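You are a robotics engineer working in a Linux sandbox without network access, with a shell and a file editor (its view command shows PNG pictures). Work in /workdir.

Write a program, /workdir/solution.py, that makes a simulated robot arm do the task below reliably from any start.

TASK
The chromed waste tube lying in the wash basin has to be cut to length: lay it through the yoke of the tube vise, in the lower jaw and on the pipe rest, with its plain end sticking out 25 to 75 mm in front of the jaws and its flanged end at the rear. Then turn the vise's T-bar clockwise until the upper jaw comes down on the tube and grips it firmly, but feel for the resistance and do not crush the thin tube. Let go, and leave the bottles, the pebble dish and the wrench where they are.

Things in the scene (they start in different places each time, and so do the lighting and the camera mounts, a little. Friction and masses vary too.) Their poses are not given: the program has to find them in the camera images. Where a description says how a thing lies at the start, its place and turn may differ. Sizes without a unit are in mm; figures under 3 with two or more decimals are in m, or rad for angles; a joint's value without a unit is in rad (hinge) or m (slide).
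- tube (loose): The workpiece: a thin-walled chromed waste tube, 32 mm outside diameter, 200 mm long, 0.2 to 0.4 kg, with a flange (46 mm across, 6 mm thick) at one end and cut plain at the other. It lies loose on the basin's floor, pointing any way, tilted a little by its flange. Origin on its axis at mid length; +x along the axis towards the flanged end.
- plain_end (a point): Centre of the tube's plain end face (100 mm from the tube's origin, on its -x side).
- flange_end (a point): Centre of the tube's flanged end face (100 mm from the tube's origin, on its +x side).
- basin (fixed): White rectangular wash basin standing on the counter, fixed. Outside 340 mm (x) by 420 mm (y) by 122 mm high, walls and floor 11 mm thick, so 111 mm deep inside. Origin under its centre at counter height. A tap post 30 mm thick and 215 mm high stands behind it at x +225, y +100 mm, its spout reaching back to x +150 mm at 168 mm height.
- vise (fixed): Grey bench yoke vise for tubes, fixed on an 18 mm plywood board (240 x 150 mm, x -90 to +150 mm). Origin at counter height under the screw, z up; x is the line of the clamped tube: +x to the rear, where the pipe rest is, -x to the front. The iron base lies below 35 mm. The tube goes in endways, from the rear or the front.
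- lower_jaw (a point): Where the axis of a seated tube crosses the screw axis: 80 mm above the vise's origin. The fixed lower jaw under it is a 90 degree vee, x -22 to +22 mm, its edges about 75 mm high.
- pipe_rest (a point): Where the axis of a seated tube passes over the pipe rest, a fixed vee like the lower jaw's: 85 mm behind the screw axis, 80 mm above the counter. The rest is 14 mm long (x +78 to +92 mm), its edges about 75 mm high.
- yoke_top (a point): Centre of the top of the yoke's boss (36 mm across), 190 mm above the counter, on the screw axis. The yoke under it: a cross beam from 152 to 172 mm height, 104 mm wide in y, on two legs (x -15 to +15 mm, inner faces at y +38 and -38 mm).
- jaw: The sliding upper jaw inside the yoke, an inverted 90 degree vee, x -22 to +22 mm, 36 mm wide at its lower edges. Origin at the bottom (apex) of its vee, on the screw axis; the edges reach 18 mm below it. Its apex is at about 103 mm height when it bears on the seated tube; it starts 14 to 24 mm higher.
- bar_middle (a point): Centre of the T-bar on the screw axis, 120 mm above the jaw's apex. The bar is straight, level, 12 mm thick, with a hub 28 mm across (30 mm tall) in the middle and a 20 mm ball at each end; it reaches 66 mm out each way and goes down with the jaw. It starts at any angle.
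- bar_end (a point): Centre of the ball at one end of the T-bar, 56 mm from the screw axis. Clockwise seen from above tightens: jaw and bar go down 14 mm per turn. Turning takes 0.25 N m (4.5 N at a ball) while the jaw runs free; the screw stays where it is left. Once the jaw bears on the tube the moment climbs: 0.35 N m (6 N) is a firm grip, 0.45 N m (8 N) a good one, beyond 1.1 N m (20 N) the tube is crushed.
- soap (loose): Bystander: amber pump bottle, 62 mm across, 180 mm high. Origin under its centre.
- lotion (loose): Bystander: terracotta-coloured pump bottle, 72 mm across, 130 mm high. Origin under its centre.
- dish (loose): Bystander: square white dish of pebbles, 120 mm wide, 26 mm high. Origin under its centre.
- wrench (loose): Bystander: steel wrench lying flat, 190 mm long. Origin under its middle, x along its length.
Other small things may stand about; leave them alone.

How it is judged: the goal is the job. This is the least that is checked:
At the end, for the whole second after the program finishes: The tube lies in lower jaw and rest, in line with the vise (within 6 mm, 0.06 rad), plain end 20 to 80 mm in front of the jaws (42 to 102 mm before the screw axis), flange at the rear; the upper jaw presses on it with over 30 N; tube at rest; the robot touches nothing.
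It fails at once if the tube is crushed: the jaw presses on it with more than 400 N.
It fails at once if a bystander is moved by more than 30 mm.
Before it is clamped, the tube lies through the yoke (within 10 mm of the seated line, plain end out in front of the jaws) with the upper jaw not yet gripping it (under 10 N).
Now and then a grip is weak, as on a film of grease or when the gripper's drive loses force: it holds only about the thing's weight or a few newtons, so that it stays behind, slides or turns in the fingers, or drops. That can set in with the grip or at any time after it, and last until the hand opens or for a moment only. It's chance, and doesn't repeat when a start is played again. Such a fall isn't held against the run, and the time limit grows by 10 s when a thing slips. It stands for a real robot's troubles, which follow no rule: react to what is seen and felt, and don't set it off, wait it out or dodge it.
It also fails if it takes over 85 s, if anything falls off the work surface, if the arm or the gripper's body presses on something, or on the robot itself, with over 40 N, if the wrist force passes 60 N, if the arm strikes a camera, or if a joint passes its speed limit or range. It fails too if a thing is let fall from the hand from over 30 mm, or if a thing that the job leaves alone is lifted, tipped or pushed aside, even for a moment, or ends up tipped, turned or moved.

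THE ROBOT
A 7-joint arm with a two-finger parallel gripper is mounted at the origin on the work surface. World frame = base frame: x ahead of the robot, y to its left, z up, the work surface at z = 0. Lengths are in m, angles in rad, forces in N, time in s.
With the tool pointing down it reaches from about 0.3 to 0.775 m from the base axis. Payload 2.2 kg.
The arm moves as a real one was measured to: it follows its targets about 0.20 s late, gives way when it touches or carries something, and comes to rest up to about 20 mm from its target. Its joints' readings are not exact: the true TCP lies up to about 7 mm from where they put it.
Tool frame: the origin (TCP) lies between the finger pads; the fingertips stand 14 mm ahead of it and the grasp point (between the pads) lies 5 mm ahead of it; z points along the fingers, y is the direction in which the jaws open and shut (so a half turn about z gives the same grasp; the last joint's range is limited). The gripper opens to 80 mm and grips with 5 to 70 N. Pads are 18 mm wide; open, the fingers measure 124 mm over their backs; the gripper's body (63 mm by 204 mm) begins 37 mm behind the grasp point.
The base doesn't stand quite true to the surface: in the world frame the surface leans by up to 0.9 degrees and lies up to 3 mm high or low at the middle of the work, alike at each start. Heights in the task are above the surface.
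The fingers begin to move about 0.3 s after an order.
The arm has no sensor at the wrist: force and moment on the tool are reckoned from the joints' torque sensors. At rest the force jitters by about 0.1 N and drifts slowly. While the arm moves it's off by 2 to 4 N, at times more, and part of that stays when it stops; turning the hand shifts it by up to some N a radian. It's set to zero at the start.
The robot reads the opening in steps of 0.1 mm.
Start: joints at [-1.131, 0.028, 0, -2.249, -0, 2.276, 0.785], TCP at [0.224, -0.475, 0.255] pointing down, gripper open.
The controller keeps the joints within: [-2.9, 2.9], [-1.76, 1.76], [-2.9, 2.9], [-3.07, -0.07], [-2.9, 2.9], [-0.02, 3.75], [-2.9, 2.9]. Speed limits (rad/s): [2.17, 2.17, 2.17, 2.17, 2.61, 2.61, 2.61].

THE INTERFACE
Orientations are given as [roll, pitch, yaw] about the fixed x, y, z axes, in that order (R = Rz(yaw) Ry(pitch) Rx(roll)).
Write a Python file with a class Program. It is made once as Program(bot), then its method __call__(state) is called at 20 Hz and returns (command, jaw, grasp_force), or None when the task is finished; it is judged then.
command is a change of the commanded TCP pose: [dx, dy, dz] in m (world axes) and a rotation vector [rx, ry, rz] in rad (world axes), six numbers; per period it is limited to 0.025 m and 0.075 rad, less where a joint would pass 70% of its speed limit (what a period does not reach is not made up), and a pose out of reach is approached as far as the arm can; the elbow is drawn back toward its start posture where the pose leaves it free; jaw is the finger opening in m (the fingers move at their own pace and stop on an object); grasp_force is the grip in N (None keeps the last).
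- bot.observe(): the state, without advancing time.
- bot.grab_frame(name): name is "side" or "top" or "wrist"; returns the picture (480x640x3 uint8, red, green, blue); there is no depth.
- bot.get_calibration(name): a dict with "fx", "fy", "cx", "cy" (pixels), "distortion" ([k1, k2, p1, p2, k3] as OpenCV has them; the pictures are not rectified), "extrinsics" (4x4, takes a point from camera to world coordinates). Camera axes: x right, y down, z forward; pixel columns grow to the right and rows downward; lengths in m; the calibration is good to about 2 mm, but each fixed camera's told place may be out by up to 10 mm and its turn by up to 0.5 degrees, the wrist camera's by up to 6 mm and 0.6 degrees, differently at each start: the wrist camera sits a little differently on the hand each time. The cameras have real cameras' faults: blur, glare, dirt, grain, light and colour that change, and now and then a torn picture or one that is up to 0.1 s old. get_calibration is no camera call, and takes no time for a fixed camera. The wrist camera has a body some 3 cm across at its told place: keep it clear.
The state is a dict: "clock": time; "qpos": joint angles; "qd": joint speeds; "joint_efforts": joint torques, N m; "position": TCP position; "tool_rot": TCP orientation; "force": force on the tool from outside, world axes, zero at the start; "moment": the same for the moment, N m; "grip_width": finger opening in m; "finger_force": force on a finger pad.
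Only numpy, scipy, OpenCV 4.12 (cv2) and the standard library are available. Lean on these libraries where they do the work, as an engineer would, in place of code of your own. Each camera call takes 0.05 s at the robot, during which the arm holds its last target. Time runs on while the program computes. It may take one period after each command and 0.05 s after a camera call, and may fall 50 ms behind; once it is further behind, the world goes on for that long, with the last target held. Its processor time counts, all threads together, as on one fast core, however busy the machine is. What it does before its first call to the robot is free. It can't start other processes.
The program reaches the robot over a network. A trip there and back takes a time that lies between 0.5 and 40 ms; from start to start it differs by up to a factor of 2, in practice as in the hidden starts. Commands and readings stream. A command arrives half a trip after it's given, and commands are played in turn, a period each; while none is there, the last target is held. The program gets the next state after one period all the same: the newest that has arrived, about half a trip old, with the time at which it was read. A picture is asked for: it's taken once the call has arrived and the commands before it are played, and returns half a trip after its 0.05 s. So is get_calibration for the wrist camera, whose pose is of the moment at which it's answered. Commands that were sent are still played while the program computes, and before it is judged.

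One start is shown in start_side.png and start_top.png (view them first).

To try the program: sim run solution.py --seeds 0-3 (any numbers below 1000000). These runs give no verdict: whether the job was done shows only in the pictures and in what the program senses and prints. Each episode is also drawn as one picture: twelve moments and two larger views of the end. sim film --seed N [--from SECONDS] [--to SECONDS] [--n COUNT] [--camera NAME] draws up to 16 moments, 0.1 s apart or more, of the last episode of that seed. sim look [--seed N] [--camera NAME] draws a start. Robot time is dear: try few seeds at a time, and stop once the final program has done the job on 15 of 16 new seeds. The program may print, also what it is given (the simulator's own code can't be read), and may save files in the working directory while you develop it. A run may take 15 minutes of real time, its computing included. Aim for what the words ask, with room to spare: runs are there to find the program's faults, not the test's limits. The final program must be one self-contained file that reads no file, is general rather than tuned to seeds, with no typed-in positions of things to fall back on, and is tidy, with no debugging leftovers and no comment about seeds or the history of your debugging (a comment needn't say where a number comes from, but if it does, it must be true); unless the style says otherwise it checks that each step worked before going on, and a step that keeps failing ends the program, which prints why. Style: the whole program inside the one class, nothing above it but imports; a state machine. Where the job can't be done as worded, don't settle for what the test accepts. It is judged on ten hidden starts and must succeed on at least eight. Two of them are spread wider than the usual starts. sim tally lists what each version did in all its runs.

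View /workdir/start_side.png

View /workdir/start_top.png

```bash
cd /workdir; ls -la; sim --help; sim run --help; sim look --help; sim film --help; nproc; python3 -V
```

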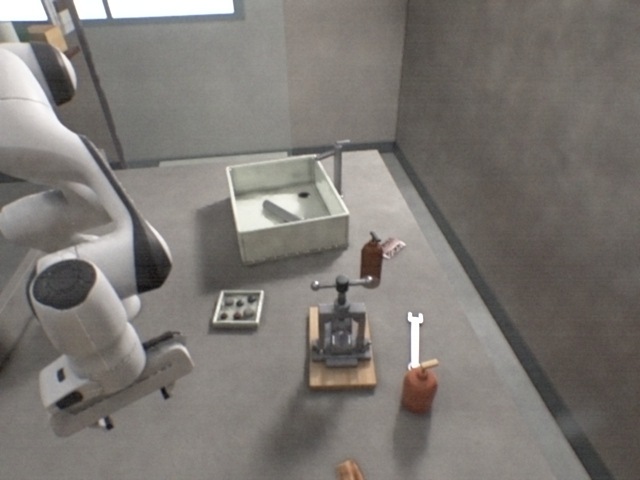

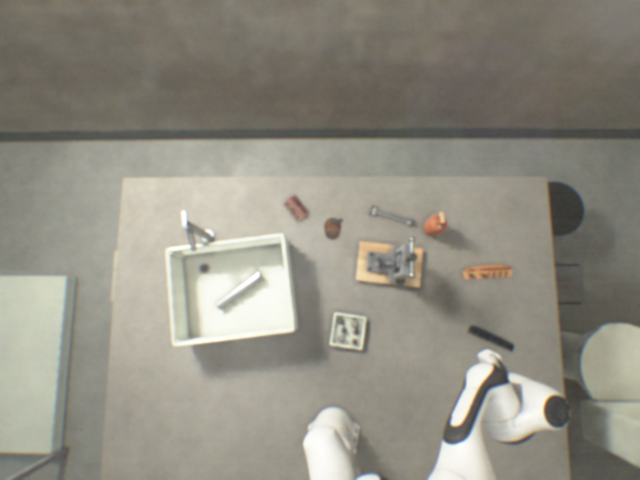

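```text
total 660
drwxr-xr-x  3 agent agent   4096 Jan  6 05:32 .
drwxr-xr-x 23 root  root    4096 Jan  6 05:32 ..
drwxr-xr-x  2 agent agent   4096 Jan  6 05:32 pics
-rw-r--r--  1 agent agent 341545 Jan  1  1970 start_side.png
-rw-r--r--  1 agent agent 318968 Jan  1  1970 start_top.png
usage: sim [-h] {run,look,film,tally} ...

positional arguments:
  {run,look,film,tally}

options:
  -h, --help            show this help message and exit
usage: sim run [-h] [--seeds SEEDS] [--film] program

positional arguments:
  program

options:
  -h, --help     show this help message and exit
  --seeds SEEDS
  --film
usage: sim look [-h] [--seed SEED] [--camera CAMERA]

options:
  -h, --help       show this help message and exit
  --seed SEED
  --camera CAMERA
usage: sim film [-h] [--seed SEED] [--from START] [--to STOP] [--n N]
                [--camera CAMERA]

options:
  -h, --help       show this help message and exit
  --seed SEED
  --from START
  --to STOP
  --n N
  --camera CAMERA
4
Python 3.13.15
```

```bash
cd /workdir; for s in 0 1 2 3 4 5 6 7; do sim look --seed $s; done; sim look --seed 0 --camera wrist; ls pics; sim tally; python3 -c "import cv2,scipy,numpy;print(cv2.__version__,scipy.__version__,numpy.__version__)"; python3 -c "import matplotlib"
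```

```text
picture: /workdir/pics/look_1.png
picture: /workdir/pics/look_2.png
picture: /workdir/pics/look_3.png
picture: /workdir/pics/look_4.png
picture: /workdir/pics/look_5.png
picture: /workdir/pics/look_6.png
picture: /workdir/pics/look_7.png
picture: /workdir/pics/look_8.png
picture: /workdir/pics/look_9.png
look_1.png
look_2.png
look_3.png
look_4.png
look_5.png
look_6.png
look_7.png
look_8.png
look_9.png
no runs yet
4.12.0 1.16.1 2.3.5
Traceback (most recent call last):
  File "<string>", line 1, in <module>
    import matplotlib
ModuleNotFoundError: No module named 'matplotlib'
```

```bash
cd /workdir; python3 -c "
import cv2,numpy as np
ims=[cv2.imread(f'pics/look_{i}.png') for i in range(1,10)]
print([i.shape for i in ims])
"
```

View /workdir/pics/look_1.png

View /workdir/pics/look_9.png

```text
[(480, 640, 3), (480, 640, 3), (480, 640, 3), (480, 640, 3), (480, 640, 3), (480, 640, 3), (480, 640, 3), (480, 640, 3), (480, 640, 3)]
```

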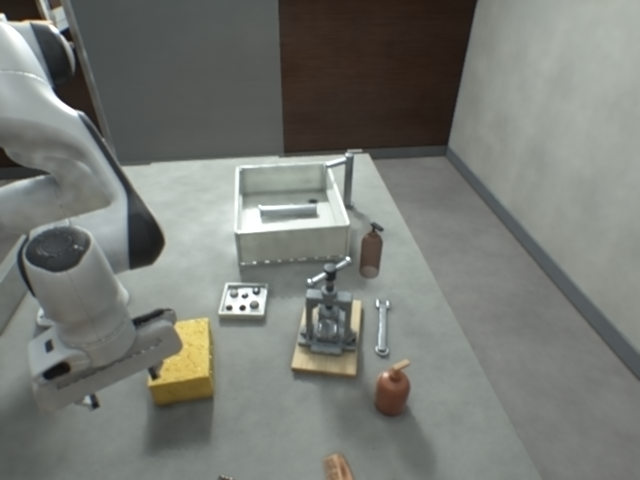

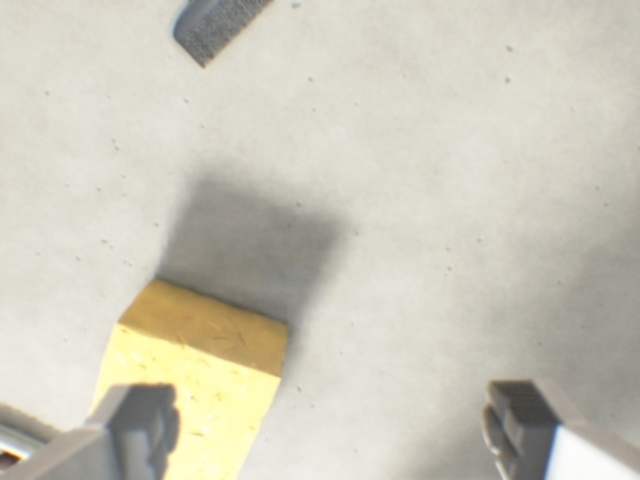

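```bash
cd /workdir; for s in 0 1 2 3 4 5 6 7 8 9 10 11; do sim look --seed $s --camera top; done >/dev/null; python3 -c "
import cv2,numpy as np
ims=[cv2.imread(f'pics/look_{i}.png')[130:430,100:580] for i in range(10,22)]
cv2.imwrite('m_top.png',np.vstack([np.hstack(ims[i*3:i*3+3]) for i in range(4)]))
ims=[cv2.imread(f'pics/look_{i}.png')[100:460,140:520] for i in range(1,9)]
cv2.imwrite('m_side.png',np.vstack([np.hstack(ims[i*4:i*4+4]) for i in range(2)]))
"
```

View /workdir/m_top.png

View /workdir/m_side.png

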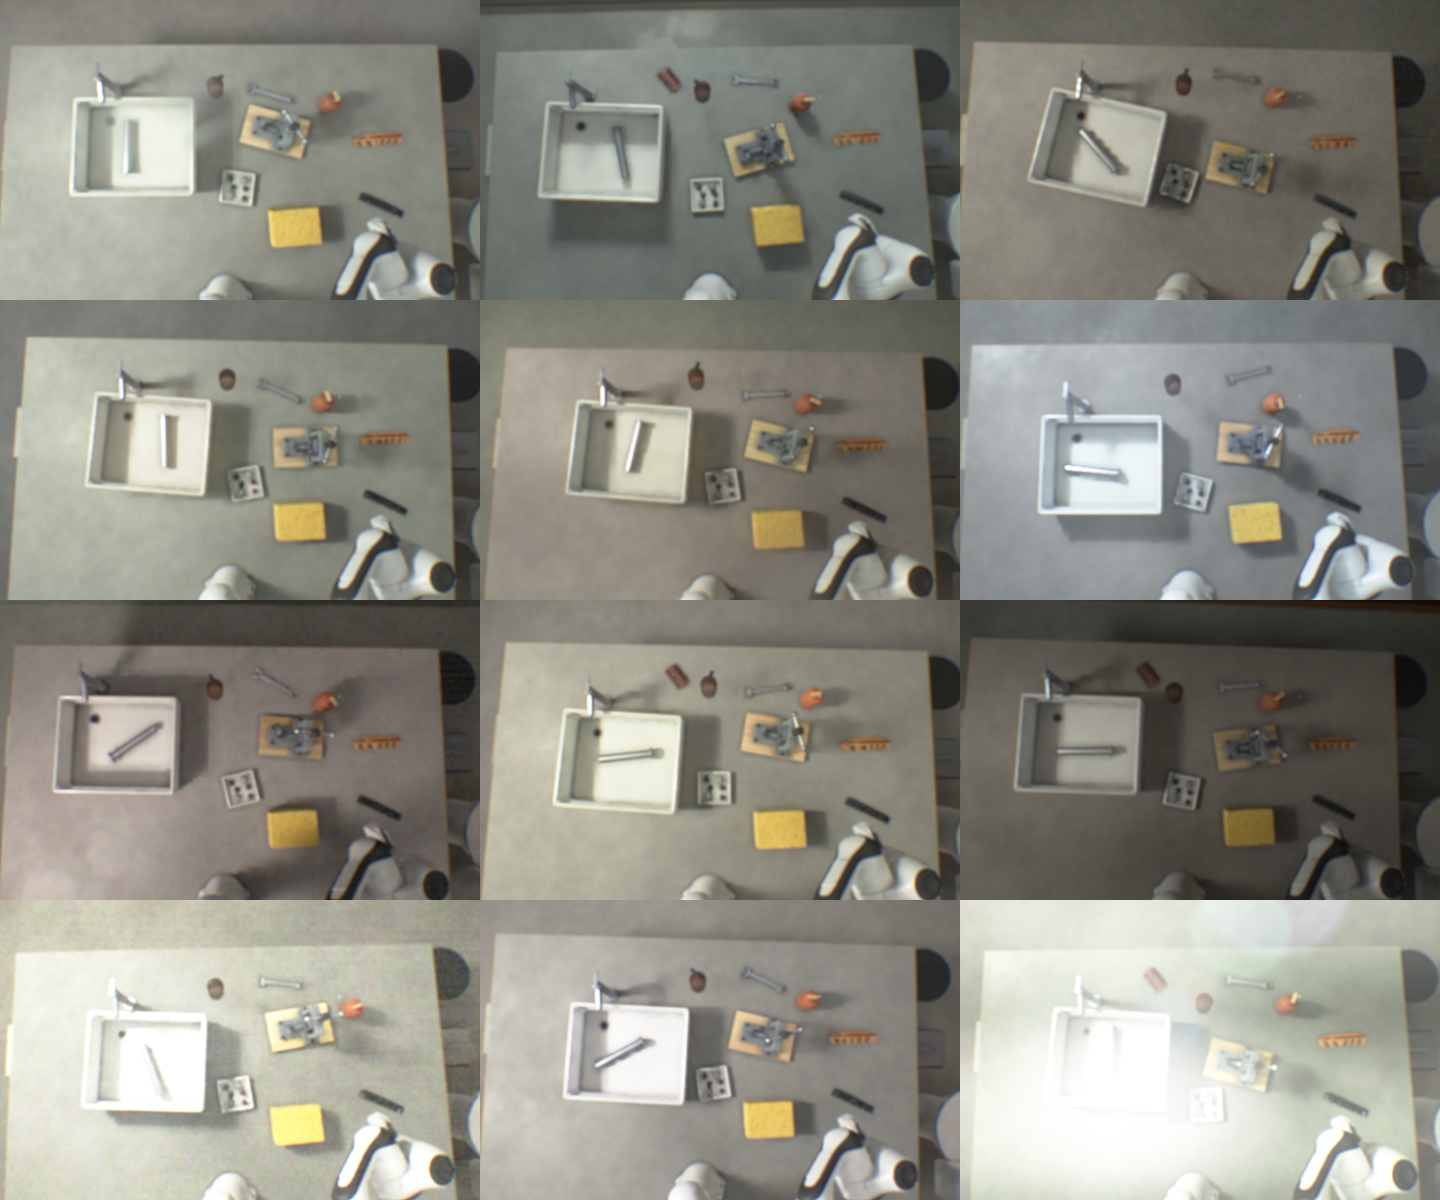

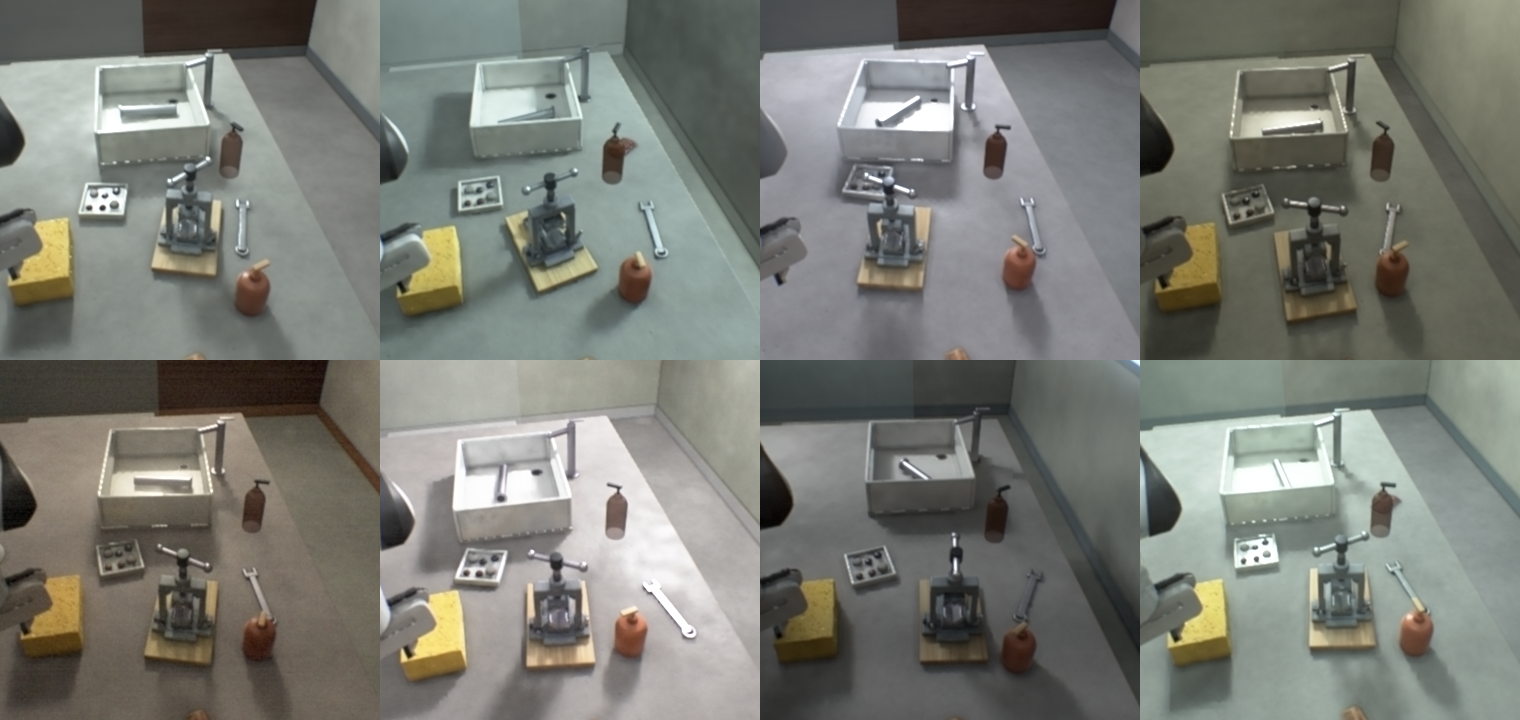

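```bash
cd /workdir; mkdir -p dev data; cat > dev/p0.py <<'E'
import numpy as np, pickle, time, os, glob
class Program:
    def __init__(s,bot):
        s.bot=bot
    def __call__(s,st):
        np.set_printoptions(precision=4,suppress=True)
        d={'st':st}
        for n in ['top','side','wrist']:
            d[n]=[s.bot.grab_frame(n) for _ in range(2)]; d[n+'_c']=s.bot.get_calibration(n)
        k=len(glob.glob('/workdir/data/p0_*'))
        pickle.dump(d,open(f'/workdir/data/p0_{time.time():.3f}.pkl','wb'))
        print(st)
        for n in ['top','side','wrist']: print(n,d[n+'_c'])
        from scipy.spatial.transform import Rotation as R
        T=np.eye(4);T[:3,3]=st['position'];r=np.array(st['tool_rot']);T[:3,:3]=R.from_euler('xyz',r).as_matrix() if r.size==3 else r
        print(np.linalg.inv(T)@d['wrist_c']['extrinsics'])
        return None
E
sim run dev/p0.py --seeds 0-1; ls data
```

```text
seed 0: ran (1.75 s)
  peaks (forces smoothed over 0.04 s; joint_speed as a share of its limit): {'wrist_N': 0.06, 'joint_speed': 0.0}
  printed:
    {'clock': 0.0, 'qpos': array([-1.1311,  0.0301,  0.0001, -2.2537, -0.    ,  2.276 ,  0.7854]), 'qd': array([-0.0017, -0.0008, -0.0014,  0.0003,  0.0009,  0.0031,  0.0001]), 'joint_efforts': array([ -0.1397, -29.7928,  -0.0604,  21.9385,   0.4777,   2.5777,
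             0.0338]), 'position': array([ 0.2226, -0.473 ,  0.2513]), 'tool_rot': array([-3.1416,  0.0078, -1.131 ]), 'force': array([0., 0., 0.]), 'moment': array([-0.0021, -0.0013, -0.0031]), 'finger_force': 0.0, 'grip_width': 0.080512}
    top {'fx': 337.14285714285717, 'fy': 337.14285714285717, 'cx': 324.3571428571429, 'cy': 258.07142857142856, 'distortion': array([-0.015,  0.   ,  0.   ,  0.   ,  0.   ]), 'extrinsics': array([[-0.0102, -0.9942,  0.1074,  0.48  ],
           [-0.9999,  0.0111,  0.0075, -0.0067],
           [-0.0087, -0.1073, -0.9942,  1.2926],
           [ 0.    ,  0.    ,  0.    ,  1.    ]])}
    side {'fx': 425.88, 'fy': 425.88, 'cx': 319.5, 'cy': 239.5, 'distortion': array([-0.05,  0.06,  0.  ,  0.  ,  0.  ]), 'extrinsics': array([[ 0.9901, -0.0808,  0.1145,  0.4702],
           [-0.1401, -0.5798,  0.8026, -0.91  ],
           [ 0.0015, -0.8107, -0.5854,  0.8217],
           [ 0.    ,  0.    ,  0.    ,  1.    ]])}
    wrist {'fx': 432.4, 'fy': 432.2, 'cx': 320.5, 'cy': 239.9, 'distortion': array([-0.028 ,  0.0185,  0.    ,  0.    ,  0.    ]), 'extrinsics': array([[-0.9047, -0.3984, -0.1512,  0.2557],
           [-0.4261,  0.8461,  0.3203, -0.5414],
           [ 0.0003,  0.3542, -0.9352,  0.3297],
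           [ 0.    ,  0.    ,  0.    ,  1.    ]])}
    [[ 0.0004 -0.9379 -0.3469  0.0754]
     [ 1.      0.0003  0.0005 -0.0008]
     [-0.0003 -0.3469  0.9379 -0.079 ]
     [ 0.      0.      0.      1.    ]]
seed 1: ran (1.7 s)
  peaks (forces smoothed over 0.04 s; joint_speed as a share of its limit): {'wrist_N': 0.06, 'joint_speed': 0.0}
  printed:
    {'clock': 0.0, 'qpos': array([-1.1311,  0.0302,  0.0001, -2.2537,  0.    ,  2.276 ,  0.7854]), 'qd': array([-0.0014, -0.0001,  0.0018,  0.0017,  0.0011,  0.0018,  0.0006]), 'joint_efforts': array([ -0.1353, -29.7601,  -0.0447,  21.9775,   0.5068,   2.5903,
             0.0333]), 'position': array([ 0.2226, -0.473 ,  0.2513]), 'tool_rot': array([-3.1416,  0.0078, -1.131 ]), 'force': array([0., 0., 0.]), 'moment': array([ 0.0031, -0.007 ,  0.0021]), 'finger_force': 0.0, 'grip_width': 0.080512}
    top {'fx': 337.14285714285717, 'fy': 337.14285714285717, 'cx': 324.3571428571429, 'cy': 258.07142857142856, 'distortion': array([-0.015,  0.   ,  0.   ,  0.   ,  0.   ]), 'extrinsics': array([[-0.0199, -0.9929,  0.1171,  0.4575],
           [-0.9997,  0.0217,  0.0136,  0.0052],
           [-0.0161, -0.1168, -0.993 ,  1.3107],
           [ 0.    ,  0.    ,  0.    ,  1.    ]])}
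    side {'fx': 425.88, 'fy': 425.88, 'cx': 319.5, 'cy': 239.5, 'distortion': array([-0.05,  0.06,  0.  ,  0.  ,  0.  ]), 'extrinsics': array([[ 0.9864, -0.118 ,  0.1144,  0.4699],
           [-0.1622, -0.5863,  0.7937, -0.8963],
           [-0.0266, -0.8015, -0.5975,  0.8367],
           [ 0.    ,  0.    ,  0.    ,  1.    ]])}
    wrist {'fx': 432.4, 'fy': 432.2, 'cx': 320.5, 'cy': 239.9, 'distortion': array([-0.028 ,  0.0185,  0.    ,  0.    ,  0.    ]), 'extrinsics': array([[-0.9047, -0.3984, -0.1512,  0.2557],
           [-0.4261,  0.8461,  0.3203, -0.5414],
           [ 0.0003,  0.3542, -0.9352,  0.3297],
           [ 0.    ,  0.    ,  0.    ,  1.    ]])}
    [[ 0.0004 -0.9379 -0.3469  0.0754]
     [ 1.      0.0003  0.0005 -0.0008]
     [-0.0004 -0.3469  0.9379 -0.079 ]
     [ 0.      0.      0.      1.    ]]
2 run
p0_1799213664.006.pkl
p0_1799213664.019.pkl
```

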